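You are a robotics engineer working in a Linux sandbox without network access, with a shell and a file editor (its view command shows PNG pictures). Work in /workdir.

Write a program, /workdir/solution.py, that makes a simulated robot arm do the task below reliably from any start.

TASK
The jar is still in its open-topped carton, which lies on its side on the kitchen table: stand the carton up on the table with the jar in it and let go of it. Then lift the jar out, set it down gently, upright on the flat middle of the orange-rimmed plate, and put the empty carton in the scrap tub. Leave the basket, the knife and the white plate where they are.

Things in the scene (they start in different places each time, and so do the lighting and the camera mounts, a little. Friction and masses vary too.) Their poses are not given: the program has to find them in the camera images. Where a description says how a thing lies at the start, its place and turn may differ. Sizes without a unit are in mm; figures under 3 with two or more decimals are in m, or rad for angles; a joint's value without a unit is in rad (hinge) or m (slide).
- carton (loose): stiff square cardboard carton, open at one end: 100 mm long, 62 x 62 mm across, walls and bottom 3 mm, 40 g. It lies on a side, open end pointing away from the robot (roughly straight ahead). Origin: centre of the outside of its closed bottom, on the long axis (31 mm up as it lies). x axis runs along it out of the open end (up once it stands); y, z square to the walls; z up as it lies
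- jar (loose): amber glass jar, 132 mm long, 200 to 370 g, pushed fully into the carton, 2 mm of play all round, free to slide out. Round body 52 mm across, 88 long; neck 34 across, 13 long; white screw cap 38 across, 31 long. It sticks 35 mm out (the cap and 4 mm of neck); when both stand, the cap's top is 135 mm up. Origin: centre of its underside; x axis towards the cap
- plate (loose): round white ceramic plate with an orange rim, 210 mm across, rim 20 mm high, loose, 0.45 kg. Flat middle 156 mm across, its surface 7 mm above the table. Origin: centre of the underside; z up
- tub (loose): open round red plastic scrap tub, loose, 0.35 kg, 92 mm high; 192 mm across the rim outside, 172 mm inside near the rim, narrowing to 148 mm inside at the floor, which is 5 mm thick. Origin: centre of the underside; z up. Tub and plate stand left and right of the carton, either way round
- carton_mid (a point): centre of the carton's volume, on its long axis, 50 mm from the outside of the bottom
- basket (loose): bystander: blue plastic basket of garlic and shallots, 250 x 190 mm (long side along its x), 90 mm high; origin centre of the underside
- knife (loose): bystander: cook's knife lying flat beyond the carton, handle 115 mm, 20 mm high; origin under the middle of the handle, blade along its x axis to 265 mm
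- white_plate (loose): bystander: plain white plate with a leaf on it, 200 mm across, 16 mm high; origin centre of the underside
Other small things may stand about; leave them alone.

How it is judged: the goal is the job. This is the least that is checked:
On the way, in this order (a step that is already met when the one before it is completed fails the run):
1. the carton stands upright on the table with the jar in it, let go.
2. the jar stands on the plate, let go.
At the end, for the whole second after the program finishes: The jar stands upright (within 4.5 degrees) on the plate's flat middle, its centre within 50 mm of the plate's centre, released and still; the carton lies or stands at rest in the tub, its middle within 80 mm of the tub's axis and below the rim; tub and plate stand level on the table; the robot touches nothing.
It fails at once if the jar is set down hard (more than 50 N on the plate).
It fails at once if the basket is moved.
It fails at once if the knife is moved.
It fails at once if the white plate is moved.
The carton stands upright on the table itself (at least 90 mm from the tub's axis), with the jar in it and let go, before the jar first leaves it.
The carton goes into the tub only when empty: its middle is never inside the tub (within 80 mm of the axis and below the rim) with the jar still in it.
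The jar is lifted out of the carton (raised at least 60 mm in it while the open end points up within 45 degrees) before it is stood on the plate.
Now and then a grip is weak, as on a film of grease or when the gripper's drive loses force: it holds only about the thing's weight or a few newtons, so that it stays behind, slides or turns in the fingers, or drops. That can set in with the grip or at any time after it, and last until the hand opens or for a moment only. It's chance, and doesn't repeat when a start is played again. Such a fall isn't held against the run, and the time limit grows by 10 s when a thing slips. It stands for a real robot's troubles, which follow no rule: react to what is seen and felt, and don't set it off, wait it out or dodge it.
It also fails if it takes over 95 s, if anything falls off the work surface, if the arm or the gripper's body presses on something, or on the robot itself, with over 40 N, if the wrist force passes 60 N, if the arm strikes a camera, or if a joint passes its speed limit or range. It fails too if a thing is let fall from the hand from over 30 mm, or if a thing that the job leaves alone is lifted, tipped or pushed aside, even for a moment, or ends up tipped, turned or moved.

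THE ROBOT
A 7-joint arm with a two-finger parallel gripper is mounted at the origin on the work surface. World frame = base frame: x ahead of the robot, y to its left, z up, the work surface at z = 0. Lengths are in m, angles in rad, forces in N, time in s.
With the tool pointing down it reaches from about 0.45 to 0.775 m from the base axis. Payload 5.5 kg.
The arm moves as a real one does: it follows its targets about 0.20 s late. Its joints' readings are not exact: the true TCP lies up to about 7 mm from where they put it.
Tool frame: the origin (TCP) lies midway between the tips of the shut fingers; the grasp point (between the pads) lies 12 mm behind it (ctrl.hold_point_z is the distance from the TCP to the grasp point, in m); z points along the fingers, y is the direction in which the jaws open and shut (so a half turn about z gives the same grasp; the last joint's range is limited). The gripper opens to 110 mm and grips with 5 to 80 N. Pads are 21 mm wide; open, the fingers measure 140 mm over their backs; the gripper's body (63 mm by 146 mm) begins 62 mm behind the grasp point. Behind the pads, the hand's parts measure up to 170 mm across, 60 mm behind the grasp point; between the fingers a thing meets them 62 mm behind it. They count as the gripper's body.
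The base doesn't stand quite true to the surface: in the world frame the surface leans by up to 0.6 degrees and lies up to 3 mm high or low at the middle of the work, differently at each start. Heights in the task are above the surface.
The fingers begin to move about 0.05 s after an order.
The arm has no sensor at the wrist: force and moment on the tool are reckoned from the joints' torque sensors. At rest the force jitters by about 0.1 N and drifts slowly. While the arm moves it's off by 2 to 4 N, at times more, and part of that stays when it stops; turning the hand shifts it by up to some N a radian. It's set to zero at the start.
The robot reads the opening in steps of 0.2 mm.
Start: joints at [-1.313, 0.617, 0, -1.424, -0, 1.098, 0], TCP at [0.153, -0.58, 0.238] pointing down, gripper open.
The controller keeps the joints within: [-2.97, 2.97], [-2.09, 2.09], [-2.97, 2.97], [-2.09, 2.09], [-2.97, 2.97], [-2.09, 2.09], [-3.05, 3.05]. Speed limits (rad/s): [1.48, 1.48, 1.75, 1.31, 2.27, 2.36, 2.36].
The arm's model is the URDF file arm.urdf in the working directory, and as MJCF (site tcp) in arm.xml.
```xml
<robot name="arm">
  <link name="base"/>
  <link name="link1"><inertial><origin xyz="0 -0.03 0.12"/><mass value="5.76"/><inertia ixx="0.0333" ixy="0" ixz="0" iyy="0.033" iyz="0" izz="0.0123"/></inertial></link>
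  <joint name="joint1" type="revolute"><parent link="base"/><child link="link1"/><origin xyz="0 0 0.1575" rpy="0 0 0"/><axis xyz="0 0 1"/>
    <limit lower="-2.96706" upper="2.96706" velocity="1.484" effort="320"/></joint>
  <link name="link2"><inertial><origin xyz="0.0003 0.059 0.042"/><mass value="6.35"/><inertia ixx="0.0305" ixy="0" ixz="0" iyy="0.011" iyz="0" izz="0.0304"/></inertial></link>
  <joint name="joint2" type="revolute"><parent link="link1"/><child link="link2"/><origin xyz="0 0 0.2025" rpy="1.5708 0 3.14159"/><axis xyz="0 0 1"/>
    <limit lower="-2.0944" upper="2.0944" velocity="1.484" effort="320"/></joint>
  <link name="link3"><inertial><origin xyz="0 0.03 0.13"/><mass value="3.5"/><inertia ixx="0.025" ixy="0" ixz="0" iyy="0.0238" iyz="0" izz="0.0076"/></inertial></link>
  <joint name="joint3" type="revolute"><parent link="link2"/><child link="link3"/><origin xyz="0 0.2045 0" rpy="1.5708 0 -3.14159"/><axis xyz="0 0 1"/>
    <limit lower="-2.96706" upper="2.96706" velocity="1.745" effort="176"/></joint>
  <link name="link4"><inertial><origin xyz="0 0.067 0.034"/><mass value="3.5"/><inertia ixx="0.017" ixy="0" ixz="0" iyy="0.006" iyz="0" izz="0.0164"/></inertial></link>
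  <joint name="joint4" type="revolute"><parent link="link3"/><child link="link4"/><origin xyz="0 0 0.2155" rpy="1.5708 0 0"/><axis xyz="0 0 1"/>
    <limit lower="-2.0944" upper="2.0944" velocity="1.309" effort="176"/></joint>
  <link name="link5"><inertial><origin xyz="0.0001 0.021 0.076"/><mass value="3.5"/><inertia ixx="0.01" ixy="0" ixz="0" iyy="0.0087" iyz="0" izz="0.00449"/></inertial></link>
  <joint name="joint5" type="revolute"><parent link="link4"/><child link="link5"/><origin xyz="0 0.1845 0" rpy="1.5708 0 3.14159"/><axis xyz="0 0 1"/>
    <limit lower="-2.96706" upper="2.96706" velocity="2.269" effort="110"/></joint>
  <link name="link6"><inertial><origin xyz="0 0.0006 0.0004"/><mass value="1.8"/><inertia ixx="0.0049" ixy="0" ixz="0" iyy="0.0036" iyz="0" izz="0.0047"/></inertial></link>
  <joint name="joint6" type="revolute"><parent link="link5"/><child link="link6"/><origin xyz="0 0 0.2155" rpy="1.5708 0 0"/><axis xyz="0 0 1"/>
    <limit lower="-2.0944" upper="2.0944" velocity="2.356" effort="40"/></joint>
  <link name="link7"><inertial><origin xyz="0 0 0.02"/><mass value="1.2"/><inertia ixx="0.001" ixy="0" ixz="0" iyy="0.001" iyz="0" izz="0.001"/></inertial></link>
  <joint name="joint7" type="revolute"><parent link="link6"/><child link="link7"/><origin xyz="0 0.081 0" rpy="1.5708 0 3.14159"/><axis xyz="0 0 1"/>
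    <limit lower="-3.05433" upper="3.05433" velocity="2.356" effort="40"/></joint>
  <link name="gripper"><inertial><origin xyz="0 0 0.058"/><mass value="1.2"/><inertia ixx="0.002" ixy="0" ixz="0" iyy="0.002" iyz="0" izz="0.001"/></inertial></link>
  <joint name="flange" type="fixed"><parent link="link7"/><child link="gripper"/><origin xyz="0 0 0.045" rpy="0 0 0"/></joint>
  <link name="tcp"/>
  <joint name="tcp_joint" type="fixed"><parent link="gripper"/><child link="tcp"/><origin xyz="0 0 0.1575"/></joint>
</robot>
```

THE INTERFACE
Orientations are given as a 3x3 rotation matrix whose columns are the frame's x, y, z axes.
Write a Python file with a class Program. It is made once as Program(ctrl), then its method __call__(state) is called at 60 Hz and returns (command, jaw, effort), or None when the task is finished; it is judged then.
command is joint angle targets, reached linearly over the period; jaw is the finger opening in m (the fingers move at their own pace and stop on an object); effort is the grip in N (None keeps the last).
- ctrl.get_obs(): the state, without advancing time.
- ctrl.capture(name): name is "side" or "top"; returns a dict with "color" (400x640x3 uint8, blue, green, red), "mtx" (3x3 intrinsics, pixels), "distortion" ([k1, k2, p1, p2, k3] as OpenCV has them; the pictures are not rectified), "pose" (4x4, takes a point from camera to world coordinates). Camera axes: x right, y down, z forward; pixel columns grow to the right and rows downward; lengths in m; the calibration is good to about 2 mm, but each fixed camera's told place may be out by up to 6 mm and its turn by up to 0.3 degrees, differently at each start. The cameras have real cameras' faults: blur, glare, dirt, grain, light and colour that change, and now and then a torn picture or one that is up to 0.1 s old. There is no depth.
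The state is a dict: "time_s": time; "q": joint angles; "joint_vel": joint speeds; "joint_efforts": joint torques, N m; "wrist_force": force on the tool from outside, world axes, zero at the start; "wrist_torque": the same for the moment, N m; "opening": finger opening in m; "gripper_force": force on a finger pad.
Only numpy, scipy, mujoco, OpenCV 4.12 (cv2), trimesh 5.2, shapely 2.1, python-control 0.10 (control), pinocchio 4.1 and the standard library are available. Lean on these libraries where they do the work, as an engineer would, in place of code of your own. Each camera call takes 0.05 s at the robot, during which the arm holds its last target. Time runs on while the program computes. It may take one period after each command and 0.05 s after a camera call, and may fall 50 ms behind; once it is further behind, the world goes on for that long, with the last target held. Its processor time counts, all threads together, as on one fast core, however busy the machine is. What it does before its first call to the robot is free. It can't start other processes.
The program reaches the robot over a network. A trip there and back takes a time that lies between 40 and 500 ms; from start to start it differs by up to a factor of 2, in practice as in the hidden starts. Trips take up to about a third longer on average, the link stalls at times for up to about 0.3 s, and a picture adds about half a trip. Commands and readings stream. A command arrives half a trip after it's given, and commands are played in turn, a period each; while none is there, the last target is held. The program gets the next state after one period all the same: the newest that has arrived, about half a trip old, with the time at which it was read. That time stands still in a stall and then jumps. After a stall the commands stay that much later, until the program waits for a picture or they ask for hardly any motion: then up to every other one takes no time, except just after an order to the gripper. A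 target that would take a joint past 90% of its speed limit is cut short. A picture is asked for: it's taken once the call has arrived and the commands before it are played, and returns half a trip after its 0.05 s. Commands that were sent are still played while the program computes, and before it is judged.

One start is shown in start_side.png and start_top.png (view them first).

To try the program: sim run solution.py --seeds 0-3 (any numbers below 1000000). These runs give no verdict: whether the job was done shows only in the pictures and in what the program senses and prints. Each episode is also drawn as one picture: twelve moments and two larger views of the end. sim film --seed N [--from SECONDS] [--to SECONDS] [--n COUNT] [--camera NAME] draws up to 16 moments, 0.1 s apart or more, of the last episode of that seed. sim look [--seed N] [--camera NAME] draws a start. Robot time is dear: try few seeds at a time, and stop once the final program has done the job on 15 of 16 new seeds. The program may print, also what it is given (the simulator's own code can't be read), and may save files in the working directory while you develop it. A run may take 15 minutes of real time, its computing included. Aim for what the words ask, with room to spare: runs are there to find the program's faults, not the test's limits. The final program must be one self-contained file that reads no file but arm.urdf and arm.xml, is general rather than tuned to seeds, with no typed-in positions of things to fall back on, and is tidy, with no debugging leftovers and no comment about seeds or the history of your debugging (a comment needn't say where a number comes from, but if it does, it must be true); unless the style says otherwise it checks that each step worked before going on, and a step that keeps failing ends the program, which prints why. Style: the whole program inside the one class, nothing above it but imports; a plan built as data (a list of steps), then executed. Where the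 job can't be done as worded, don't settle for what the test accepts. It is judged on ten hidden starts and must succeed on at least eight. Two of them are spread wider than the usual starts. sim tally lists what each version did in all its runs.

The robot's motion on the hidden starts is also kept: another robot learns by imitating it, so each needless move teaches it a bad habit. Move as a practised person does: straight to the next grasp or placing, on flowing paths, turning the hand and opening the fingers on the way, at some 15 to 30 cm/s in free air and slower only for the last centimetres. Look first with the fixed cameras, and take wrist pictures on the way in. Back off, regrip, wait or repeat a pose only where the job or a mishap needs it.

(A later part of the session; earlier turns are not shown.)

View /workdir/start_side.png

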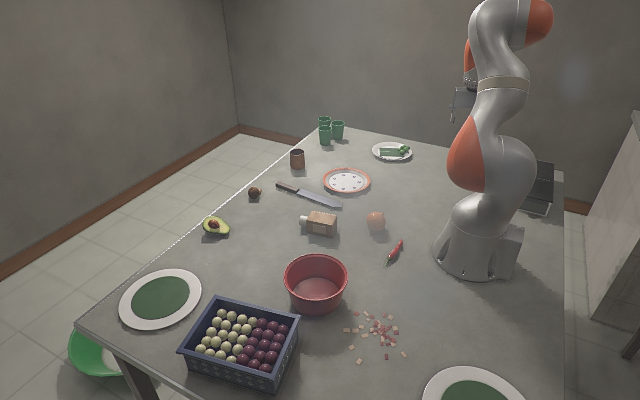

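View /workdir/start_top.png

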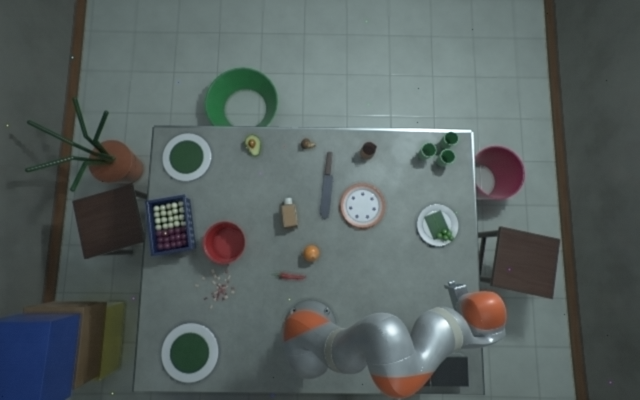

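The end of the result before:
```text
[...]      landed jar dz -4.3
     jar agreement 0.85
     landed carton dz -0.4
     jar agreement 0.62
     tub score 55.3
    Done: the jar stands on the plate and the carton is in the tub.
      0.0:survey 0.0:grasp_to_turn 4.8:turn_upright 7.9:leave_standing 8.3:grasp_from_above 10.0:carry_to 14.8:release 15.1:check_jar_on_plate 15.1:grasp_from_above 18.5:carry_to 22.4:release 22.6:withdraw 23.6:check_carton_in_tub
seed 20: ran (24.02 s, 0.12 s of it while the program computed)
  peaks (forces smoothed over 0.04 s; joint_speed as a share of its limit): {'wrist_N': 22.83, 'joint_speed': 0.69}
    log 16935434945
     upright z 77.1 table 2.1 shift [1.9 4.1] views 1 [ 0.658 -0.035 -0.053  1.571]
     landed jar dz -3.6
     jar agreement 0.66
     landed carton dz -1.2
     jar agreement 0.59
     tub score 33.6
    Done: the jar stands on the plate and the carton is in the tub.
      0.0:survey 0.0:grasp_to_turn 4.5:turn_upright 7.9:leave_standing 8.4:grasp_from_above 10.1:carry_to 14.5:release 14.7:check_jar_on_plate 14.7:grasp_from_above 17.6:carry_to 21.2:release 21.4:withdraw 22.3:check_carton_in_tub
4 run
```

```bash
cd /workdir; PYTHONPATH=dev python - <<'E'
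from ed import R
R('''        shape = self.shapes[name]
        likely = self._likely(shape[0][0], 0.04, 0.06)''','''        likely = self._likely(self.shapes[name][0][0], 0.04, 0.06)''')
R('''            yaws = (0, 0.5, 1) if pitch''','''            shape = self._shape(name) if pitch else self.shapes[name]    # lying, the open end is not known yet
            yaws = (0, 0.5, 1) if pitch''')
R('self._score(self.shapes["carton"], felt) > score','self._score(self._shape("carton"), felt) > score')
R('shape = self.shapes["packed carton" if name == "carton" else name]','shape = self._shape(name)')
R('self.shapes["packed carton" if self.packed else name]','self._shape(name)')
R('''    def _stands(self''','''    def _shape(self, name):
        return self.shapes["packed carton" if name == "carton" and self.packed else name]

    def _stands(self''')
R('self._landing(goal, 0.035, 0.009)','self._landing(goal, 0.035, 0.01)')
R('0.28, 0.2, 0.13, 0.012','0.28, 0.2, 0.13, 0.015')
R('(goal, self.CREEP)]','(goal, 0.7 * self.CREEP)]')
E
python dev/replay.py 1165035 8150815 0962630 | grep -v 'cap 0'
python dev/mkinj.py injA carry_to:0:1.35 carry_to:2:1.0; cat >> dev/injA.py <<'E'
    def _turn_upright(s):
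        if not hasattr(s,'_once'):
            s._once=1
            s.turn_legs=s.turn_legs[:1]+[(p+[0,0,.012*(i>0),0,-.65],v) for i,(p,v) in enumerate(s.turn_legs[1:])]
            yield from _Base._turn_upright(s); s.grasp_tilt-=.65
        else: yield from _Base._turn_upright(s)
E
python dev/mkinj.py injB turn_upright:0:1.7 carry_to:0:3.0 carry_to:2:1.9
sim run dev/injA.py --seeds 21,22 | grep -v 'drawn\|printed'; sim run dev/injB.py --seeds 23,24 | grep -v 'drawn\|printed'
```

```text
50962630 plate [ 0.43  -0.275] tub [0.424 0.413]
    8.3 survey     onplate 0.03 intub   1 carton [ 0.6  -0.1  -0.03  0.  ] 102 jar [ 0.61 -0.1  -0.03  0.  ] True loose -1
   10.9 survey     onplate 0.01 intub   2 carton [ 0.6  -0.1  -0.03  0.  ] 104 jar [ 0.61 -0.1  -0.03  0.  ] True loose -1
   12.3 survey     onplate 0.01 intub   2 carton [ 0.6  -0.1  -0.03  0.  ] 104 jar [ 0.61 -0.1  -0.03  0.  ] True loose -1
   13.9 survey     onplate 0.01 intub   0 carton [ 0.6  -0.1  -0.02  0.  ] 103 jar [ 0.61 -0.1  -0.02  0.  ] True loose -1
51165035 plate [ 0.45 -0.37] tub [0.543 0.446]
    8.9 grasp_to_t onplate 0.06 intub   0 carton [ 0.6  -0.06  0.18  0.  ] 102 jar [ 0.61 -0.06  0.18  0.  ] True loose -3
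   21.2 grasp_from onplate 0.02 intub   0 carton [ 0.65 -0.08 -0.13  1.57]  61 jar [ 0.65 -0.09 -0.13  1.57] True loose -3
   28.2 grasp_from onplate 0.73 intub   9 carton [ 0.65 -0.08 -0.14  1.57]  65
   36.8 grasp_from onplate 0.74 intub   0 carton [0.66 0.15 0.19 1.57]  70 jar [ 0.45 -0.37  0.16  1.57] False loose 29
   45.3 check_cart onplate 0.54 intub  80 carton [0.57 0.42 2.14 0.  ]  53
18150815 plate [ 0.535 -0.42 ] tub [0.449 0.446]
    9.3 grasp_to_t onplate 0.10 intub   0 carton [0.62 0.08 0.27 0.  ] 101 jar [0.64 0.09 0.27 0.  ] True loose -3
   21.2 survey     onplate 0.06 intub   0 carton [0.65 0.13 0.84 1.57]  55 jar [0.65 0.13 0.84 1.57] True loose -3
   23.7 survey     onplate 0.01 intub   0 carton [0.65 0.13 0.19 1.57]  67 jar [0.65 0.13 0.19 1.57] True loose 3
   25.7 survey     onplate 0.01 intub   0 carton [0.65 0.13 0.18 1.57]  65 jar [0.65 0.13 0.18 1.57] True loose 3
   27.0 survey     onplate 0.01 intub   0 carton [0.65 0.13 0.16 1.57]  63 jar [0.65 0.13 0.16 1.57] True loose 3
seed 21: ran (61.58 s, 1.4 s of it while the program computed)
  peaks (forces smoothed over 0.04 s; joint_speed as a share of its limit): {'wrist_N': 17.02, 'joint_speed': 0.7}
    log 17029669679
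     upright z 80.3 table 5.0 shift [ -4.  -11.6] views 1 [ 0.651 -0.01  -0.015  1.571]
    10.1 s, put the jar on the plate: the fingers closed to 0 mm
     found {'carton': [0.689, -0.019, 0.147, 0.0], 'jar': [0.709, -0.016, 0.147, 0.0]} True
     upright z 83.5 table 5.0 shift [ -4.  -11.6] views 2 [ 0.693 -0.013 -0.021  1.571]
    24.6 s, put the jar on the plate: the load slipped out of the fingers
     found {'carton': [0.693, -0.013, -0.021, 1.571], 'jar': [0.605, -0.269, 2.911, 0.0]} False
    32.9 s, stand the jar up if it has fallen: the fingers closed to 59 mm
     found {'carton': [0.693, -0.013, -0.021, 1.571], 'jar': [0.606, -0.261, 2.888, 0.0]} False
    42.0 s, stand the jar up if it has fallen: the fingers closed to 59 mm
     found {'carton': [0.693, -0.013, -0.021, 1.571], 'jar': [0.608, -0.256, 2.862, 0.0]} False
    51.1 s, stand the jar up if it has fallen: the fingers closed to 59 mm
     found {'carton': [0.693, -0.013, -0.021, 1.571], 'jar': [0.609, -0.25, 2.861, 0.0]} False
    60.2 s, stand the jar up if it has fallen: the fingers closed to 59 mm
    Stopping: could not stand the jar up if it has fallen in 4 tries.
      0.0:survey 0.0:grasp_to_turn 4.5:turn_upright 7.6:leave_standing 8.0:grasp_from_above 10.1:survey 12.6:grasp_to_turn 16.3:turn_upright 19.2:leave_standing 20.4:grasp_from_above 22.7:carry_to 24.6:survey 27.0:grasp_to_turn 32.9:survey 35.8:grasp_to_turn 42.0:survey 44.9:grasp_to_turn 51.1:survey 54.0:grasp_to_turn
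seed 22: ran (54.78 s, 0.79 s of it while the program computed)
  peaks (forces smoothed over 0.04 s; joint_speed as a share of its limit): {'wrist_N': 26.64, 'joint_speed': 0.71}
    log 17029570200
     upright z 81.6 table 4.8 shift [-6.4  1. ] views 1 [0.655 0.005 0.008 1.571]
    10.2 s, put the jar on the plate: the fingers closed to 0 mm
     found {'carton': [0.677, 0.005, 0.06, 0.0], 'jar': [0.692, 0.006, 0.06, 0.0]} True
     upright z 67.9 table 4.8 shift [-6.4  1. ] views 1 [0.699 0.03  0.043 1.571]
    25.6 s, put the jar on the plate: the load slipped out of the fingers
     found {'carton': [0.699, 0.03, 0.043, 1.571], 'jar': [0.682, 0.109, 0.147, 1.571]} False
     landed jar dz -0.9
     jar agreement 0.59
    41.7 s, put the carton in the tub: the load slipped out of the fingers
     jar agreement 0.45
     jar agreement 0.45
     found {'carton': [0.623, -0.261, 1.402, 0.0], 'jar': [0.57, 0.415, 0.617, 1.571]} False
     landed carton dz -5.7
     jar agreement 0.47
     tub score 28.7
    Done: the jar stands on the plate and the carton is in the tub.
      0.0:survey 0.0:grasp_to_turn 4.4:turn_upright 7.8:leave_standing 8.3:grasp_from_above 10.2:survey 12.7:grasp_to_turn 16.6:turn_upright 21.0:leave_standing 21.5:grasp_from_above 23.6:carry_to 25.6:survey 28.6:grasp_from_above 32.5:carry_to 36.6:release 36.8:check_jar_on_plate 36.8:grasp_from_above 40.0:carry_to 41.7:survey 44.1:grasp_from_above 48.0:carry_to 51.5:release 51.9:withdraw 52.9:check_carton_in_tub
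2 run
seed 23: ran (28.74 s, 0.47 s of it while the program computed)
  peaks (forces smoothed over 0.04 s; joint_speed as a share of its limit): {'wrist_N': 23.39, 'joint_speed': 0.7}
    log 17164067529
    8.4 s, stand the carton up: the carton is not seen upright between the fingers
     found {'carton': [0.627, 0.002, -0.085, 1.571], 'jar': [0.627, 0.001, -0.085, 1.571]} True
     landed jar dz 11.2
     jar agreement 0.83
     landed carton dz -3.6
     jar agreement 0.65
     tub score 20.1
    Done: the jar stands on the plate and the carton is in the tub.
      0.0:survey 0.0:grasp_to_turn 4.7:turn_upright 7.0:leave_standing 8.4:survey 11.9:grasp_from_above 15.3:carry_to 19.0:release 19.3:check_jar_on_plate 19.3:grasp_from_above 22.4:carry_to 25.9:release 26.1:withdraw 27.0:check_carton_in_tub
seed 24: ran (28.18 s, 0.54 s of it while the program computed)
  peaks (forces smoothed over 0.04 s; joint_speed as a share of its limit): {'wrist_N': 23.76, 'joint_speed': 0.69}
    log 17164028008
    7.9 s, stand the carton up: the carton is not seen upright between the fingers
     found {'carton': [0.625, -0.026, -0.095, 1.571], 'jar': [0.627, -0.026, -0.095, 1.571]} True
     landed jar dz 6.3
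     jar agreement 0.77
     landed carton dz -1.5
     jar agreement 0.53
     tub score 48.2
    Done: the jar stands on the plate and the carton is in the tub.
      0.0:survey 0.0:grasp_to_turn 4.2:turn_upright 6.5:leave_standing 7.9:survey 11.3:grasp_from_above 15.0:carry_to 18.6:release 18.8:check_jar_on_plate 18.8:grasp_from_above 21.7:carry_to 25.2:release 25.5:withdraw 26.4:check_carton_in_tub
2 run
```

```bash
cd /workdir; python dev/rows.py 9669679:1 9669679:-2; python dev/trace.py 9669679 8 30.4 33; sim film --seed 21 --from 31 --to 33 --n 4 --camera side
```

View /tmp/a.png

```text
30.48 grasp_to cmd  591.2 -265.4   42.3 |  591.2 -265.4   45.4 F    0.1    0.8    1.1 T  -0.12   0.47   0.06 o 80.0/80 g 0.0 
30.61 grasp_to cmd  591.2 -265.4   40.9 |  591.2 -265.4   44.0 F    0.8    0.4    0.3 T   0.03   0.65   0.13 o 80.0/80 g 0.0 
30.74 grasp_to cmd  591.2 -265.4   39.5 |  591.2 -265.4   42.6 F    0.6    0.3    0.2 T   0.07   0.64   0.11 o 80.0/80 g 0.0 
30.88 grasp_to cmd  591.2 -265.4   38.1 |  591.2 -265.4   41.1 F    0.8    0.1   -0.0 T   0.12   0.68   0.11 o 80.0/80 g 0.0 
31.01 grasp_to cmd  591.2 -265.4   36.8 |  591.2 -265.4   39.7 F    2.1   -0.3   -0.2 T   0.17   0.84   0.23 o 80.0/80 g 0.0 
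31.14 grasp_to cmd  591.1 -265.4   36.1 |  591.1 -265.4   38.3 F    1.4   -0.5    1.3 T   0.03   0.64   0.11 o 80.0/80 g 0.0 
31.27 grasp_to cmd  591.1 -265.4   36.0 |  591.1 -265.4   37.1 F    1.0    0.3    0.3 T   0.06   0.69   0.15 o 80.0/80 g 0.0 
31.41 grasp_to cmd  591.1 -265.4   36.0 |  591.1 -265.4   36.4 F    0.7    0.9    0.1 T  -0.02   0.67   0.17 o 80.0/80 g 0.0 
31.54 grasp_to cmd  591.1 -265.4   36.0 |  591.1 -265.4   36.1 F    0.4    0.8   -0.3 T   0.05   0.63   0.10 o 80.0/80 g 0.0 
31.67 grasp_to cmd  591.1 -265.4   36.0 |  591.1 -265.4   36.0 F    0.4    0.6   -0.2 T   0.09   0.60   0.07 o 80.0/80 g 0.0 
31.81 grasp_to cmd  591.1 -265.4   36.0 |  591.1 -265.4   36.0 F    0.4    0.6   -0.2 T   0.08   0.61   0.07 o 80.0/0 g 0.0 
31.94 grasp_to cmd  591.1 -265.4   36.0 |  591.2 -265.7   36.1 F    1.4    6.2    4.4 T   0.45  -0.06   0.37 o 60.0/0 g 11.8 
32.08 grasp_to cmd  591.1 -265.4   36.0 |  591.3 -265.4   36.2 F   -0.9    0.9    5.0 T  -0.14   0.41   0.06 o 58.7/0 g 11.4 
32.20 grasp_to cmd  591.1 -265.4   36.0 |  591.3 -265.4   36.2 F   -0.9    0.9    4.7 T  -0.14   0.42   0.07 o 58.7/0 g 11.4 
32.34 grasp_to cmd  591.1 -265.4   36.0 |  591.3 -265.4   36.2 F   -1.0    0.8    4.9 T  -0.14   0.41   0.06 o 58.7/0 g 11.4 
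32.48 grasp_to cmd  591.1 -265.4   36.0 |  591.3 -265.4   36.2 F   -0.9    1.0    4.9 T  -0.15   0.41   0.07 o 58.7/0 g 11.4 
32.59 grasp_to cmd  591.1 -265.4   36.0 |  591.3 -265.5   36.2 F   -0.8    1.2    5.1 T  -0.14   0.42   0.06 o 58.7/0 g 11.4 
32.74 grasp_to cmd  591.1 -265.4   36.0 |  591.3 -265.5   36.2 F   -0.7    1.0    5.0 T  -0.15   0.42   0.07 o 58.7/0 g 11.4 
32.88 grasp_to cmd  591.1 -265.4   36.0 |  591.3 -265.4   36.2 F   -0.8    0.9    4.9 T  -0.15   0.41   0.07 o 58.7/0 g 11.4 
33.00 survey   cmd  591.1 -265.4   36.0 |  591.3 -265.4   36.2 F   -0.9    0.9    5.2 T  -0.15   0.41   0.06 o 58.7/100 g 11.4 
picture: /workdir/pics/part_2_21.png
```

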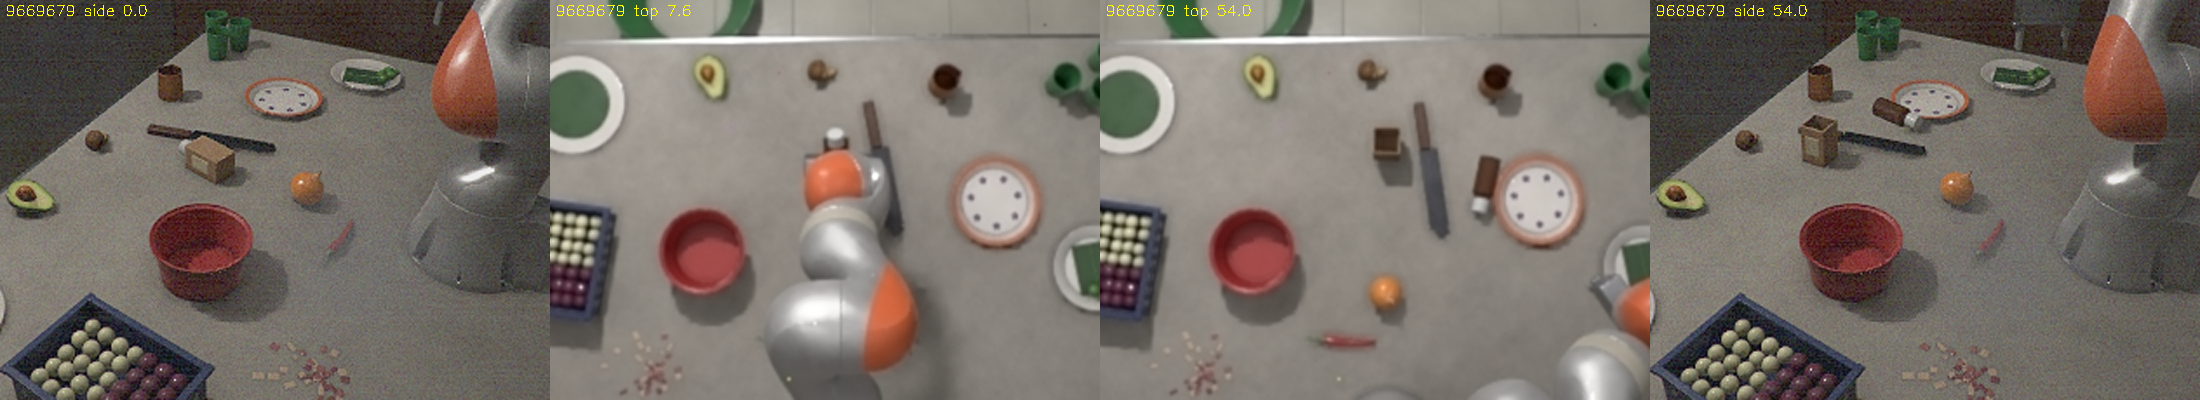

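```bash
cd /workdir; PYTHONPATH=dev python - <<'E'
from ed import R
import ed
def between(a,b,new):
    s=ed.s; i=s.index(a); j=s.index(b,i); R(s[i:j],new)
R('self._agreement(cap, seen) > 0.4 and','self._agreement(cap, seen) > 0.6 and')
between('    def _close','    def _release','''    def _close(self, grip):
        """Closes the fingers and checks, by width and force, that they hold what they should."""
        least, most = grip.width
        for _ in range(3):
            yield from self._wait(0.15)
            self.jaw, self.effort = 0.0, grip.effort
            firm = yield from self._wait(1.0, lambda: self.state["gripper_force"] > 0.8 * grip.effort
                                         and self.state["opening"] < most)
            width = self.state["opening"]
            if firm and width > least:
                self.grip = grip
                return
            if width <= least:
                break
            yield from self._release()
            if width > most:    # a finger has caught something low as well, such as the plate's rim
                yield from self._move([(self.pose + [0, 0, 0.004, 0, 0], self.APPROACH)])
        raise self.Mishap(f"no firm grip, the fingers closed to {1000 * width:.0f} mm")

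''')
E
python dev/mkinj.py injA carry_to:0:1.35; cat >> dev/injA.py <<'E'
    def _turn_upright(s):
        if not hasattr(s,'_once'):
            s._once=1
            s.turn_legs=s.turn_legs[:1]+[(p+[0,0,.008*(i>0),0,-.65],v) for i,(p,v) in enumerate(s.turn_legs[1:])]
            yield from _Base._turn_upright(s); s.grasp_tilt-=.65
        else: yield from _Base._turn_upright(s)
E
sim run dev/injA.py --seeds 21,22,25 | grep -v 'drawn\|printed'
```

```text
seed 21: ran (57.88 s, 1.02 s of it while the program computed)
  peaks (forces smoothed over 0.04 s; joint_speed as a share of its limit): {'wrist_N': 20.53, 'joint_speed': 0.7}
    log 17292420553
    11.4 s, stand the carton up: the carton turned in the fingers, to 119 degrees
     found {'carton': [0.642, -0.005, 0.132, 0.0], 'jar': [0.657, -0.004, 0.132, 0.0]} True
     upright z 76.5 table 2.3 shift [-7.1 -7.4] views 1 [ 0.663 -0.005 -0.007  1.571]
    25.3 s, put the jar on the plate: the load slipped out of the fingers
     found {'carton': [0.663, -0.005, -0.007, 1.571], 'jar': [0.598, -0.022, 2.421, 0.0]} False
     upright z 69.4 table 2.3 shift [-7.1 -7.4] views 1 [0.661 0.15  0.223 1.571]
     landed jar dz 1.7
     jar agreement 0.69
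     carton moved [ 0.663 -0.005 -0.007  1.571] [0.679 0.035 0.522 1.571]
     landed carton dz -1.3
     jar agreement 0.54
     tub score 35.8
    Done: the jar stands on the plate and the carton is in the tub.
      0.0:survey 0.0:grasp_to_turn 4.5:turn_upright 7.3:leave_standing 11.4:survey 14.2:grasp_to_turn 17.8:turn_upright 21.0:leave_standing 21.4:grasp_from_above 23.4:carry_to 25.3:survey 27.7:grasp_to_turn 35.2:turn_upright 39.9:leave_standing 40.2:grasp_from_above 42.3:carry_to 48.1:release 48.3:check_jar_on_plate 48.3:grasp_from_above 51.6:carry_to 55.0:release 55.2:withdraw 56.1:check_carton_in_tub
seed 22: ran (48.83 s, 0.75 s of it while the program computed)
  peaks (forces smoothed over 0.04 s; joint_speed as a share of its limit): {'wrist_N': 26.78, 'joint_speed': 0.7}
    log 17292416804
    10.9 s, stand the carton up: the carton turned in the fingers, to 52 degrees
     found {'carton': [0.653, 0.004, 0.0, 1.571], 'jar': [0.656, 0.005, 0.0, 1.571]} True
    19.5 s, put the jar on the plate: the load slipped out of the fingers
     found {'carton': [0.653, 0.004, 0.0, 1.571], 'jar': [0.688, 0.186, 1.245, 0.0]} False
     upright z 63.9 table 0.0 shift [-1.6  1. ] views 1 [0.683 0.165 0.236 1.571]
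     landed jar dz -1.6
     jar agreement 0.54
     landed carton dz 1.4
     jar agreement 0.47
     tub score 36.2
    Done: the jar stands on the plate and the carton is in the tub.
      0.0:survey 0.0:grasp_to_turn 4.4:turn_upright 7.5:leave_standing 10.9:survey 14.0:grasp_from_above 17.5:carry_to 19.5:survey 22.6:grasp_to_turn 29.0:turn_upright 32.7:leave_standing 33.1:grasp_from_above 35.2:carry_to 38.3:release 38.5:check_jar_on_plate 38.5:grasp_from_above 41.8:carry_to 45.5:release 46.0:withdraw 46.9:check_carton_in_tub
seed 25: ran (56.03 s, 0.95 s of it while the program computed)
  peaks (forces smoothed over 0.04 s; joint_speed as a share of its limit): {'wrist_N': 22.25, 'joint_speed': 0.7}
    log 17292415954
    11.3 s, stand the carton up: the carton turned in the fingers, to 116 degrees
    14.1 s, find the things: the jar is not seen
     found {'carton': [0.643, -0.042, -0.041, 0.0], 'jar': [0.658, -0.043, -0.041, 0.0]} True
     upright z 71.4 table 2.6 shift [6.3 1.4] views 1 [ 0.657 -0.055 -0.083  1.571]
    29.3 s, put the jar on the plate: the load slipped out of the fingers
     found {'carton': [0.657, -0.055, -0.083, 1.571], 'jar': [0.689, -0.32, 4.128, 0.0]} False
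     upright z 70.1 table 2.6 shift [6.3 1.4] views 1 [ 0.624 -0.269 -0.407  1.571]
     landed jar dz 0.0
     jar agreement 0.74
     landed carton dz -1.4
     jar agreement 0.50
     tub score 31.3
    Done: the jar stands on the plate and the carton is in the tub.
      0.0:survey 0.0:grasp_to_turn 4.2:turn_upright 7.2:leave_standing 11.3:survey 14.1:survey 16.7:grasp_to_turn 21.5:turn_upright 25.0:leave_standing 25.3:grasp_from_above 27.4:carry_to 29.3:survey 31.7:grasp_to_turn 37.0:turn_upright 41.1:leave_standing 41.6:grasp_from_above 43.6:carry_to 46.2:release 46.3:check_jar_on_plate 46.3:grasp_from_above 49.5:carry_to 53.1:release 53.3:withdraw 54.2:check_carton_in_tub
3 run
```

```bash
cd /workdir; PYTHONPATH=dev python - <<'E'
from ed import R
import ed
def between(a,b,new):
    s=ed.s; i=s.index(a); j=s.index(b,i); R(s[i:j],new)
between('            starts = [np.r_[felt[:2]','            yield from self._release()\n            yield from self._wait(0.5)','''            pitch = self._pitch_in_hand(shape, felt)
            if pitch < self.UP - 0.35:
                yield from self._level_out(pitch, side)
                raise self.Mishap(f"the {name} turned in the fingers, to {np.degrees(pitch):.0f} degrees")
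''')
R('''    def _reconcile(''','''    def _pitch_in_hand(self, shape, felt):
        """The pitch about the jaws' axis that fits the pictures; upright unless another is clearly better."""
        def score(pitch):
            lever = (self.grip.along - self.MIDDLE) * np.cos(pitch)
            return max(self._score(shape, np.r_[felt[:2] + (slide - lever) * self._unit(felt[2]), felt[2], pitch])
                       for slide in (-0.01, 0, 0.01, 0.02)) + (pitch == self.UP) * self.LEAST_SCORE / 2

        return max(np.linspace(0, self.UP, 13), key=score)

    def _reconcile(''')
R('''        goal = self.pose + [0, 0, 0, 0, side * (self.UP * upright - pitch)]''','''        goal = self.pose + [0, 0, 0, 0, side * ((self.UP if upright else 0) - pitch)]''')
E
cat > dev/slant.py <<'E'
from rep import *
for id,k in (('2420553',3),('2416804',3),('2415954',3),('5429914',3),('9781804',2),('9071166',2),('9054333',2),('9054348',2),('4067529',3),('4028008',3)):
    p,o=load(id,k);pose=p._hand_pose(p.q,0);p.grip=p.GRIPS['packed carton'];felt=np.r_[pose[:2]+.011*p._unit(pose[3]),pose[3],p.UP]
    print(id,round(np.degrees(p._pitch_in_hand(p._shape('carton'),felt))))
E
python dev/slant.py; awk 'length>120' solution.py; cat solution.py
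```

```text
2420553 45
2416804 52
2415954 52
5429914 90
9781804 90
9071166 90
9054333 90
9054348 90
4067529 90
4028008 68
from collections import Counter, deque
from itertools import product
from types import SimpleNamespace

import cv2
import mujoco
import numpy as np
from scipy.optimize import minimize


class Program:
    """Stands the carton up, lifts the jar onto the plate and puts the empty carton in the tub.

    A hand pose is (x, y, z, yaw, tilt): the grasp point, the heading of the plane the fingers
    swing in (the jaws close across it), and how far they lean from straight down towards that heading.
    A thing's place is (x, y, yaw, pitch): the point on its axis MIDDLE from its bottom, the heading
    of that axis and its pitch (0 lying, UP standing).
    """

    class Mishap(Exception):
        """An action did not have the result it should have had."""

    RATE = 60
    TRIES = 4
    JOINT_RANGE = np.array([2.97, 2.09, 2.97, 2.09, 2.97, 2.09, 3.05])
    JOINT_SPEED = np.array([1.48, 1.48, 1.75, 1.31, 2.27, 2.36, 2.36])
    TRAVEL, GLASS_TRAVEL, APPROACH, CREEP = 0.28, 0.2, 0.13, 0.015    # m/s
    TURN = 1.0             # rad/s
    MAX_TILT = 1.18        # any flatter and the wrist comes too near the table
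    TOUCH_FORCE = 5.0

    UP = np.pi / 2
    MIDDLE = 0.05
    LENGTH = {"carton": 0.100, "jar": 0.132}
    WIDTH = {"carton": 0.062, "jar": 0.052}
    CARTON_FLOOR = 0.003
    PLATE = SimpleNamespace(radius=0.105, rim=0.020, floor=0.007, allowed=0.042)
    TUB = SimpleNamespace(radius=0.096, rim=0.092, floor=0.005, allowed=0.070)

    # width: least and most that the fingers may close to; gap: their opening on the way in;
    # height: of the grasp point over the thing's underside; along: its distance from the thing's bottom.
    # The efforts are low enough for a load to slide in the pads before it can press hard on anything.
    GRIPS = {
        "packed carton": SimpleNamespace(width=(0.058, 0.067), gap=0.110, effort=13.0, height=0.042, along=0.072),
        "lying jar": SimpleNamespace(width=(0.047, 0.057), gap=0.080, effort=13.0, height=0.031, along=0.064),
        "cap": SimpleNamespace(width=(0.035, 0.042), gap=0.085, effort=10.0, height=0.121),
        "standing carton": SimpleNamespace(width=(0.058, 0.090), gap=0.110, effort=7.0, height=0.078),
        "lying carton": SimpleNamespace(width=(0.058, 0.070), gap=0.110, effort=7.0, height=0.045),
    }

    CARD, GLASS, CAP, RED, SEEN = range(5)    # channels of a view's evidence
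    LEAST_SCORE = 1.2e-3                      # square metres of evidence for a thing to count as seen
    CELL = 0.005                              # size of a cell in the maps of the table

    def __init__(self, ctrl):
        self.plan = [
            {"name": "find the things",
             "done": lambda: self.up_to_date,
             "actions": [(self._survey,)]},
            {"name": "stand the carton up",
             "done": lambda: not self.packed or self._stands("carton"),
             "actions": [(self._grasp_to_turn, "carton", "packed carton"), (self._turn_upright,),
                         (self._leave_standing, "carton")]},
            {"name": "stand the jar up if it has fallen",
             "done": lambda: self._stands("jar"),
             "actions": [(self._grasp_to_turn, "jar", "lying jar"), (self._turn_upright,),
                         (self._leave_standing, "jar")]},
            {"name": "put the jar on the plate",
             "done": self._jar_delivered,
             "actions": [(self._grasp_from_above, "jar"), (self._carry_to, "jar", "plate"),
                         (self._release,), (self._check_jar_on_plate,)]},
            {"name": "put the carton in the tub",
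             "done": lambda: self._within("carton", self.tub, self.TUB.allowed),
             "actions": [(self._grasp_from_above, "carton"), (self._carry_to, "carton", "tub"),
                         (self._release,), (self._withdraw,), (self._check_carton_in_tub,)]},
        ]

        self.model = mujoco.MjModel.from_xml_path("arm.xml")
        self.data = mujoco.MjData(self.model)
        self.grid = self.CELL * np.stack(np.meshgrid(np.arange(40, 184), np.arange(-130, 130), indexing="ij"), -1)
        # A shape is a list of convex parts: (evidence channel, corners, height of the axis when lying).
        box = [(self.CARD, np.array(list(product((0, 0.1), (-0.031, 0.031), (-0.031, 0.031)))), 0.031)]
        cap = [(self.CAP, self._cylinder(0.104, 0.135, 0.019), 0.031)]
        jar = [(self.GLASS, self._cylinder(0, 0.088, 0.026), 0.026),
               (self.GLASS, self._cylinder(0.088, 0.101, 0.017), 0.026),
               (self.CAP, self._cylinder(0.101, 0.132, 0.019), 0.026)]
        tub = [(self.RED, self._cylinder(0, self.TUB.rim, 0.079, self.TUB.radius), 0)]
        self.shapes = {"carton": box, "jar": jar, "packed carton": box + cap, "tub": tub}

        self.place = {}              # where the carton and the jar are believed to be
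        self.plate = self.tub = None
        self.packed = True           # the jar is in the carton
        self.carton_stood = False
        self.up_to_date = False
        self.table = 0.0             # height of the table as the arm finds it
        self.shift = {"top": np.zeros(3), "side": np.zeros(3)}    # corrections to the cameras' told places
        self.background = {}         # each camera's view of the scene without carton and jar
        self.views = []
        self.grip = self.turn_legs = self.grasp_tilt = None

        self.ctrl = ctrl
        self.state = self.q = self.pose = None
        self.jaw, self.effort = 0.11, None
        self.forces = deque(maxlen=36)
        self.stale_ticks = 0
        self.commands = self._execute()

    def __call__(self, state):
        stale = self.state is not None and state["time_s"] == self.state["time_s"]
        self.stale_ticks = self.stale_ticks + 1 if stale else 0
        self.state = state
        self.forces.append(state["wrist_force"][2])
        return next(self.commands, None)

    def _execute(self):
        """Does the first step of the plan that is not done yet, until none is left."""
        self.q = np.array(self.state["q"])
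        self.pose = self._hand_pose(self.q, self._azimuth(self._forward(self.q)[0]))
        failures = Counter()
        while step := next((step for step in self.plan if not step["done"]()), None):
            if not self.packed and not self.carton_stood:
                print("Stopping: the jar came out before the carton had been stood up.")
                return
            try:
                for action, *arguments in step["actions"]:
                    yield from action(*arguments) or ()
            except self.Mishap as mishap:
                print(f"{self.state['time_s']:.1f} s, {step['name']}: {mishap}")
                failures[step["name"]] += 1
                if failures[step["name"]] == self.TRIES:
                    print(f"Stopping: could not {step['name']} in {self.TRIES} tries.")
                    return
                self.up_to_date = False
        print("Done: the jar stands on the plate and the carton is in the tub.")

    # ------------------------------------------------------------------ actions

    def _survey(self):
        if self.background:
            yield from self._stand_aside()
            self._find_again()
        else:
            self._find_at_start()
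        self.up_to_date = True

    def _stand_aside(self):
        """Opens the hand and takes the arm to the right of the work, out of both cameras' way."""
        self.grip = None
        self.jaw = max(self.jaw, 0.1)
        azimuth = max(min(self._azimuth(self.pose), self._azimuth(self.place["carton"])) - 0.6, -1.3)
        height = max(self.pose[2] + 0.02, 0.2)
        raised = np.r_[self.pose[:2], height, self.pose[3], self.pose[4] / 3]
        yield from self._wait(0.3)
        yield from self._move([(self.pose + [0, 0, 0.02, 0, 0], self.TRAVEL), (raised, self.TRAVEL),
                               (np.r_[0.56 * self._unit(azimuth), height, azimuth, 0], self.TRAVEL)])
        yield from self._wait(0.3)

    def _grasp_to_turn(self, name, grip_name):
        """Grasps a lying thing with the hand leaning so that a quarter turn will stand it on a free spot."""
        grip, place = self.GRIPS[grip_name], self.place[name]
        point = place[:2] + (grip.along - self.MIDDLE) * self._unit(place[2])
        height = self._support(point) + grip.height
        spot = self._free_spot(name, point)
        offset = grip.height - self.WIDTH[name] / 2
        steepest = np.clip(np.arcsin(np.clip((0.745 - np.hypot(*point)) / 0.27, 0, 1)), 0.4, self.UP / 2)

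        def options():
            for swivel, lean, side in product((0, 0.5, -0.5), (steepest, 0.4, 0.2), (1, -1)):
                half_turn = np.pi if side < 0 else 0
                heading = self._azimuth(spot) + swivel
                start = np.r_[point, height, self._facing(place[2] + half_turn, point), -side * lean]
                end = np.r_[spot - offset * self._unit(heading), self.table + grip.along,
                            self._facing(heading + half_turn, spot), side * min(self.UP - lean, self.MAX_TILT)]
                if max(abs(pose[3] - self._azimuth(pose)) for pose in (start, end)) > 2.8:
                    continue
                lifted, midway = start + [0, 0, 0.03, 0, side * 0.12], (start + end) / 2
                midway[2] = self.table + np.hypot(grip.along, grip.height) + 0.028
                turn = [(lifted, self.APPROACH), (midway, self.TRAVEL)] + self._landing(end, 0.028, 0.014)
                yield self._reach(start, creep=name == "jar"), turn

        reach, self.turn_legs = self._best_option(options(), name, grip)
        self.jaw = grip.gap
        yield from self._move(reach, touch_below=height + 0.015 if name == "jar" else None)
        yield from self._close(grip)

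    def _turn_upright(self):
        self.grasp_tilt = self.pose[4]
        yield from self._move(self.turn_legs, touch_below=self.table + self.grip.along + 0.028)

    def _leave_standing(self, name):
        """Checks that the thing just set down has not turned in the fingers, lets go, and notes its place."""
        shape = self._shape(name)
        cap, along, side = shape[-1:], self.grip.along, np.sign(self.pose[4])
        heading = self.pose[3] + (np.pi if side < 0 else 0)
        ahead = self._unit(heading)
        felt = np.r_[self.pose[:2] + (self.grip.height - self.WIDTH[name] / 2) * ahead, heading, self.UP]
        self._look("top")
        seen, _ = self._fit(cap, felt, (0, 1))
        square = (abs(self.pose[4] - self.grasp_tilt) > self.UP - 0.06
                  and self._agreement(cap, seen) > 0.6 and np.linalg.norm(seen - felt) < 0.018)
        if square:
            yield from self._release()
            self.place[name] = self.place["jar"] = self._reconcile(felt, seen, self.pose[2] - along)
        else:
            self._look()
            pitch = self._pitch_in_hand(shape, felt)
            if pitch < self.UP - 0.35:
                yield from self._level_out(pitch, side)
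                raise self.Mishap(f"the {name} turned in the fingers, to {np.degrees(pitch):.0f} degrees")
            yield from self._release()
            yield from self._wait(0.5)    # from a slight slant it rocks upright
            self._look()
            seen, score = self._fit(shape, felt, (0, 1))
            by_cap, _ = self._fit(cap, seen, (0, 1), self.views[:1])
            if self._agreement(cap, by_cap, self.views[:1]) > 0.6:
                seen = by_cap
            if score < self.LEAST_SCORE or np.linalg.norm(seen - felt) > 0.03:
                raise self.Mishap(f"the {name} is not seen upright between the fingers")
            self.place[name] = self.place["jar"] = seen
        self.carton_stood = True

    def _pitch_in_hand(self, shape, felt):
        """The pitch about the jaws' axis that fits the pictures; upright unless another is clearly better."""
        def score(pitch):
            lever = (self.grip.along - self.MIDDLE) * np.cos(pitch)
            return max(self._score(shape, np.r_[felt[:2] + (slide - lever) * self._unit(felt[2]), felt[2], pitch])
                       for slide in (-0.01, 0, 0.01, 0.02)) + (pitch == self.UP) * self.LEAST_SCORE / 2

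        return max(np.linspace(0, self.UP, 13), key=score)

    def _reconcile(self, felt, seen, early):
        """The place of a thing just stood up, from touch and sight; corrects the table's height and the cameras.

        Across the jaws the felt place is exact. Along the heading, unless the load has slid, touchdown came
        `early` by the table's height less the cameras' error, and the thing is seen `beyond` its felt place
        by minus their sum: that gives both.
        """
        ahead = np.r_[self._unit(felt[2]), 0, 0]
        beyond = (seen - felt) @ ahead
        place = felt + beyond * ahead
        if not self.carton_stood and -0.008 < early < 0.016:
            place -= np.clip((early + beyond) / 2, -0.008, 0.008) * ahead
            self.table = np.clip((early - beyond) / 2, -0.005, 0.005)
            offset = np.clip((place - seen)[:2], -0.012, 0.012)
            self.plate, self.tub = self.plate + offset, self.tub + offset
            for shift in self.shift.values():
                shift[:2] += offset
        return place

    def _level_out(self, pitch, side):
        """Puts down a thing held at a slant: upright if the hand can lean that far, else lying."""
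        upright = abs(self.pose[4]) + self.UP - pitch < self.MAX_TILT
        goal = self.pose + [0, 0, 0, 0, side * ((self.UP if upright else 0) - pitch)]
        goal[2] = self.table + (self.grip.along if upright else self.grip.height - 0.004)
        clear = self.pose[2] + 0.015 - goal[2]
        lifted = self.pose + [0, 0, 0.015, 0, 0]
        yield from self._move([(lifted, self.APPROACH)] + self._landing(goal, max(clear, 0.02), 0.015),
                              touch_below=goal[2] + 0.03)
        yield from self._release()

    def _grasp_from_above(self, name):
        place = self.place[name]
        grip = self.GRIPS["cap" if name == "jar" else "standing carton" if self._stands(name) else "lying carton"]
        height = self._support(place) + grip.height + (self.CARTON_FLOOR if self.packed else 0)
        present = self.pose[3] - self._azimuth(self.pose) + self._azimuth(place)
        turns = np.arange(0, 2 * np.pi, self.UP if self._stands(name) else np.pi)
        yaws = [self._facing((present if name == "jar" else place[2]) + turn, place) for turn in turns]
        goals = [np.r_[place[:2], height, yaw, 0] for yaw in sorted(yaws, key=lambda yaw: abs(yaw - present))]
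        astride = np.linalg.norm(self.pose[:2] - place[:2]) < 0.04 and self.pose[2] < height
        options = (([(goal, self.TRAVEL)] if astride else self._reach(goal), []) for goal in goals)
        reach, _ = self._best_option(options, name, grip)
        self.jaw = grip.gap
        yield from self._move(reach)
< truncated lines 284-586 >
...d, radii[-1])) for a in angles])

    # ------------------------------------------------------------------ pictures

    def _look(self, *names):
        pictures = {name: self.ctrl.capture(name) for name in names or ("top", "side")}
        self.views = [self._view(name, picture) for name, picture in pictures.items()]

    def _view(self, name, picture):
        """Turns a picture into evidence, from 0 to 1 per pixel, for each of the colours looked for."""
        view = SimpleNamespace(name=name, mtx=np.asarray(picture["mtx"]), pose=np.array(picture["pose"], float),
                               distortion=np.ravel(picture["distortion"]))
        view.pose[:3, 3] += self.shift[name]

        # Log colour ratios, taken relative to the table round about, hardly change with the lighting.
        smooth = cv2.GaussianBlur(picture["color"].astype(np.float32), (0, 0), 0.7)
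        blue, green, red = cv2.split(cv2.log(smooth + 8))
        tones = cv2.merge([green, red - green, green - blue])
        tones -= np.median(self._on_table(view, tones, 0, step=6), (0, 1))
        plain = np.where(np.abs(tones[..., 1:]).max(-1, keepdims=True) < 0.2, tones, 0)
        view.tones = tones - self._local_median(plain, 4)
        light, red, yellow = cv2.split(view.tones)

        def ramp(value, zero, one):
            return np.clip((value - zero) / (one - zero), 0, 1)

        def restored(tone, usual, least, size):
            """Gain that brings the strongest tone nearby back to its usual level, where glare has paled it."""
            strongest = cv2.dilate(cv2.blur(tone, (5, 5)), np.ones((size, size), np.uint8))
            return usual / np.clip(strongest, min(least, usual), usual)

        grain = 1.5 * np.median(np.abs(self._on_table(view, yellow, 0, step=6)))
        gain = restored(yellow, 0.2, max(0.05, 7 * grain), 25)
        card = (ramp(gain * yellow, 0.03, 0.17) * ramp(yellow, 0.45, 0.35)
                * ramp(gain * red, -0.1, -0.03) * ramp(gain * (red - yellow), 0.2, 0.08))
        tub = ramp(restored(red, 0.7, 0.15, 41) * (red - 2 * np.abs(yellow)), 0.15, 0.45)
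        cap = ramp(light - self._local_median(light, 2), 0, 0.22) * ramp(np.abs(red) + np.abs(yellow), 0.35, 0.2)
        glass = np.zeros_like(card)
        if name in self.background:    # what was there at the start is neither carton nor jar
            before = self.background[name]
            lighter, redder, yellower = cv2.split(view.tones - before.tones)
            card *= 1 - 0.8 * before.evidence[..., self.CARD]
            cap *= 1 - 0.8 * before.evidence[..., self.CAP]
            glass = ramp(lighter, -0.03, -0.25) * (0.25 + 0.75 * ramp(redder + yellower, 0.04, 0.16))
            # The tub's red bleeds into whatever is in it, so there only the change in colour counts.
            card = np.where(before.tub, ramp(yellower, 0.03, 0.1) * ramp(redder, -0.05, -0.2), card)
            glass[before.tub] = 0
        in_sight = (~self._arm_mask(view)).astype(np.float32)
        view.evidence = cv2.merge([part * in_sight for part in (card, glass, cap, tub)] + [in_sight])
        return view

    @staticmethod
    def _local_median(image, step):
        """Median over a window 13 steps wide, of values from -0.5 to 0.5."""
        small = cv2.resize(image, None, fx=1 / step, fy=1 / step, interpolation=cv2.INTER_AREA)
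        median = cv2.medianBlur(np.clip(small * 250 + 128.5, 0, 255).astype(np.uint8), 13)
        return cv2.resize((median.astype(np.float32) - 128) / 250, image.shape[1::-1])

    def _arm_mask(self, view):
        """The pixels that the arm and the gripper's body hide."""
        mask = np.zeros(view.tones.shape[:2], np.uint8)
        point, rotation = self._forward(self.q)
        joints = [self.data.body(link).xpos.copy() for link in ("link2", "link4", "link6", "gripper")]
        radii = (0.11, 0.1, 0.085, 0.05)
        for centre, radius in zip(*(np.concatenate([np.linspace(a, b, 6) for a, b in zip(row, row[1:])])
                                    for row in (joints, radii))):
            depth = (centre - view.pose[:3, 3]) @ view.pose[:3, 2]
            cv2.circle(mask, self._project(view, centre).astype(int), int(radius * view.mtx[0, 0] / depth), 1, -1)
        body = point + np.array(list(product((-0.032, 0.032), (-0.075, 0.075), (-0.06, -0.145)))) @ rotation.T
        cv2.fillConvexPoly(mask, cv2.convexHull(self._project(view, body).astype(np.int32)), 1)
        return mask > 0

    def _mask(self, view, shape, place, margin):
        """The pixels that a thing covers, grown by a kernel `margin` pixels wide."""
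        mask = np.zeros(view.tones.shape[:2], np.uint8)
        for _, points in self._posed(shape, place):
            cv2.fillConvexPoly(mask, cv2.convexHull(np.round(self._project(view, points)).astype(np.int32)), 1)
        return cv2.dilate(mask, np.ones((margin, margin), np.uint8))

    @staticmethod
    def _project(view, points):
        local = (points - view.pose[:3, 3]) @ view.pose[:3, :3]
        flat = local[..., :2] / local[..., 2:]
        r2 = np.sum(flat * flat, -1, keepdims=True)
        k1, k2, _, _, k3 = view.distortion
        bent = flat * (1 + r2 * (k1 + r2 * (k2 + r2 * k3)))
        return (bent * view.mtx.diagonal()[:2] + view.mtx[:2, 2]).astype(np.float32)

    def _on_table(self, view, image, height, step=1):
        """Resamples an image onto the map of the table, at a height above it."""
        grid = self.grid[::step, ::step]
        pixels = self._project(view, np.dstack([grid, np.full(grid.shape[:2], height)]))
        return cv2.remap(image, pixels, None, cv2.INTER_LINEAR)

    def _distance(self, point):
        """The map of distances from a point."""
        return np.linalg.norm(self.grid - point[:2], axis=-1)

    def _peak(self, table_map, allowed):
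        cell = np.unravel_index(np.argmax(np.where(allowed, table_map, -np.inf)), table_map.shape)
        return self.grid[cell], table_map[cell]

    def _likely(self, channel, height, size):
        """The map of how much of a colour both cameras see at a height, over about `size`."""
        total = sum(self._on_table(view, view.evidence[..., channel], height) for view in self.views)
        return cv2.GaussianBlur(total, (0, 0), size / 3.5 / self.CELL)

    # ------------------------------------------------------------------ paths: lists of (pose, speed) legs

    def _reach(self, goal, creep=False):
        """Legs that bring the open fingers over a grasp and down onto it."""
        above = goal + [0, 0, 0.05, 0, 0]
        legs = [(pose, self.TRAVEL) for pose in self._route(self.pose, above, 0.016, 0.06)]
        if creep:
            return legs + [(goal + [0, 0, 0.014, 0, 0], 0.06), (goal, 0.7 * self.CREEP)]
        return legs + [(goal, self.APPROACH)]

    def _landing(self, goal, height, doubt):
        """Legs down from `height` over a resting pose, creeping through the band where contact is due."""
        return [(goal + [0, 0, rise, 0, 0], speed)
                for rise, speed in ((height, self.TRAVEL), (doubt, 0.06), (-doubt, self.CREEP))]

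    def _route(self, start, goal, hang, radius, carried=None):
        """Poses from `start` to `goal` like a string pulled taut over what is in the way.

        `hang` and `radius` say how far the load, or the fingers, reach below and round the grasp point.
        """
        line = self._between(start, goal, 30)
        height = line[:, 2].copy()
        for centre, size, top in self._obstacles(carried):
            near = np.linalg.norm(line[:, :2] - centre, axis=1) < size + radius + 0.015
            height[near] = np.maximum(height[near], top + hang + 0.022)
        outline = np.c_[np.r_[np.arange(len(line)), len(line) / 2], np.r_[height, -1]]
        corners = np.sort(cv2.convexHull(outline.astype(np.float32), returnPoints=False).ravel())[:-1]
        return [np.r_[line[i, :2], height[i], line[i, 3:]] for i in corners] + [goal]

    def _best_option(self, options, name, grip):
        """The first (reach, onward) pair of paths that the arm can follow with room round the hand."""
        others = self._obstacles(*(self.place if self.packed else [name]))
        hand = np.array([(x, y, -0.06) for x in (-0.032, 0.032) for y in np.linspace(-0.08, 0.08, 5)]
                        + [(0, side * (grip.gap / 2 + 0.015), 0.012) for side in (-1, 1)])
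        best, best_room = None, -0.01
        for reach, onward in options:
            samples = self._sample(reach + onward)
            if samples is None:
                continue
            points = np.concatenate([pose[:3] + hand @ self._hand_rotation(pose).T for pose in samples[1][:, 7:]])
            room = min(np.maximum(np.linalg.norm(points[:, :2] - centre, axis=1) - size, points[:, 2] - top).min()
                       for centre, size, top in others)
            if room > 0.01:
                return reach, onward
            if room > best_room:
                best, best_room = (reach, onward), room
        if best is None:
            raise self.Mishap(f"there is no way to grasp the {name}")
        return best

    def _sample(self, legs):
        """Times and rows of (joints, pose) along the legs, or None if the arm cannot follow them."""
        q, pose = self.q, self.pose
        times, rows = [0.0], [np.r_[q, pose]]
        for goal, speed in legs:
            count = int(max(np.linalg.norm((goal - pose)[:3]) / 0.02, np.abs(goal - pose)[3:].max() / 0.07)) + 1
            for pose in self._between(pose, goal, count)[1:]:
                q, error = self._inverse(pose, q)
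                if error > 0.003 or np.any(np.abs(q) > self.JOINT_RANGE - 0.03):
                    return None
                rows.append(np.r_[q, pose])
                step = np.abs(rows[-1] - rows[-2])
                times.append(times[-1] + max(np.linalg.norm(step[7:10]) / speed, np.linalg.norm(step[10:]) / self.TURN,
                                             np.max(step[:7] / self.JOINT_SPEED) / 0.7, 1e-4))
        return np.array(times), np.array(rows)

    def _between(self, start, end, count):
        """Poses from one to another along an arc about the base."""
        polar = np.linspace(*(np.r_[np.hypot(*pose[:2]), self._azimuth(pose), pose[2:]] for pose in (start, end)),
                            count + 1)
        return np.c_[polar[:, :1] * self._unit(polar[:, 1]).T, polar[:, 2:]]

    # ------------------------------------------------------------------ moving

    def _move(self, legs, touch_below=None):
        """Follows the legs in one smooth motion; below the height `touch_below` it stops on contact."""
        samples = self._sample(legs)
        if samples is None:
            raise self.Mishap("the path is out of reach")
        times, rows = samples
        window = np.hanning(23)[1:-1]
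        ticks = np.arange(1 - len(window), np.ceil(times[-1] * self.RATE) + len(window)) / self.RATE
        track = np.transpose([np.convolve(np.interp(ticks, times, column), window / window.sum(), "valid")
                              for column in rows.T])
        descent = np.argmax(track[:, 9]) + self.RATE // 3
        for index, row in enumerate(track):
            self.q, self.pose = row[:7], row[7:]
            yield self._command()
            if touch_below is not None and index > descent and self.pose[2] < touch_below:
                while self.stale_ticks > 4:    # the link has stalled: do not press on unfelt
                    yield self._command()
                if self._touching():
                    break
        else:
            if touch_below is None or not (yield from self._wait(0.3, self._touching)):
                return
        # The targets run ahead of the arm: draw them back to where the contact was felt.
        self.pose = self._hand_pose(self.state["q"], self.pose[3]) - [0, 0, 0.001 * (self.grip is not None), 0, 0]
        for self.q in np.linspace(self.q, self._inverse(self.pose, self.q)[0], 4)[1:]:
            yield self._command()

    def _touching(self):
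        forces = np.array(self.forces)
        return forces[-2:].min() > np.median(forces[:-8]) + self.TOUCH_FORCE

    def _wait(self, seconds, until=lambda: False):
        for _ in range(round(seconds * self.RATE)):
            yield self._command()
            if until():
                return True
        return False

    def _command(self):
        if self.grip is not None and self.state["opening"] < self.grip.width[0] / 2:
            self.grip = None
            raise self.Mishap("the load slipped out of the fingers")
        return self.q, self.jaw, self.effort

    # ------------------------------------------------------------------ kinematics

    def _forward(self, q):
        """The grasp point and the tool's rotation."""
        self.data.qpos[:] = q
        mujoco.mj_kinematics(self.model, self.data)
        rotation = self.data.site_xmat[0].reshape(3, 3).copy()
        return self.data.site_xpos[0] - self.ctrl.hold_point_z * rotation[:, 2], rotation

    def _inverse(self, pose, q):
        """Damped least squares from `q`; the spare joint is used to keep the elbow and forearm unrolled."""
        goal, jacobian = self._hand_rotation(pose), np.zeros((6, 7))
        posture = 1e-5 * np.array([0, 0, 1, 0, 0.5, 0, 0])
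        for _ in range(3):
            point, rotation = self._forward(q)
            mujoco.mj_comPos(self.model, self.data)
            mujoco.mj_jac(self.model, self.data, jacobian[:3], jacobian[3:], point, self.model.site_bodyid[0])
            jacobian[3:] *= 0.3
            error = np.concatenate([pose[:3] - point, 0.3 * cv2.Rodrigues(goal @ rotation.T)[0].ravel()])
            q = q + np.linalg.solve(jacobian.T @ jacobian + np.diag(posture + 3e-5), jacobian.T @ error - posture * q)
        return q, np.linalg.norm(error)

    def _hand_pose(self, q, near_yaw):
        point, rotation = self._forward(q)
        yaw = near_yaw + self._wrap(np.arctan2(-rotation[0, 1], rotation[1, 1]) - near_yaw)
        return np.r_[point, yaw, np.arctan2(rotation[:2, 2] @ self._unit(yaw), -rotation[2, 2])]

    def _hand_rotation(self, pose):
        return self._rotation(pose[3], pose[4] + np.pi)

    @staticmethod
    def _rotation(yaw, pitch):
        """The frame whose x axis has this heading and pitch, and whose y axis is level."""
        cy, sy, cp, sp = np.cos(yaw), np.sin(yaw), np.cos(pitch), np.sin(pitch)
        return np.array([[cp * cy, -sy, -sp * cy], [cp * sy, cy, -sp * sy], [sp, 0, cp]])

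    def _facing(self, yaw, point):
        """The same heading, counted within half a turn of the direction from the base to the point."""
        return self._azimuth(point) + self._wrap(yaw - self._azimuth(point))

    @staticmethod
    def _wrap(angle):
        return (angle + np.pi) % (2 * np.pi) - np.pi

    @staticmethod
    def _azimuth(point):
        return np.arctan2(point[1], point[0])

    @staticmethod
    def _unit(angle):
        return np.array([np.cos(angle), np.sin(angle)])
```

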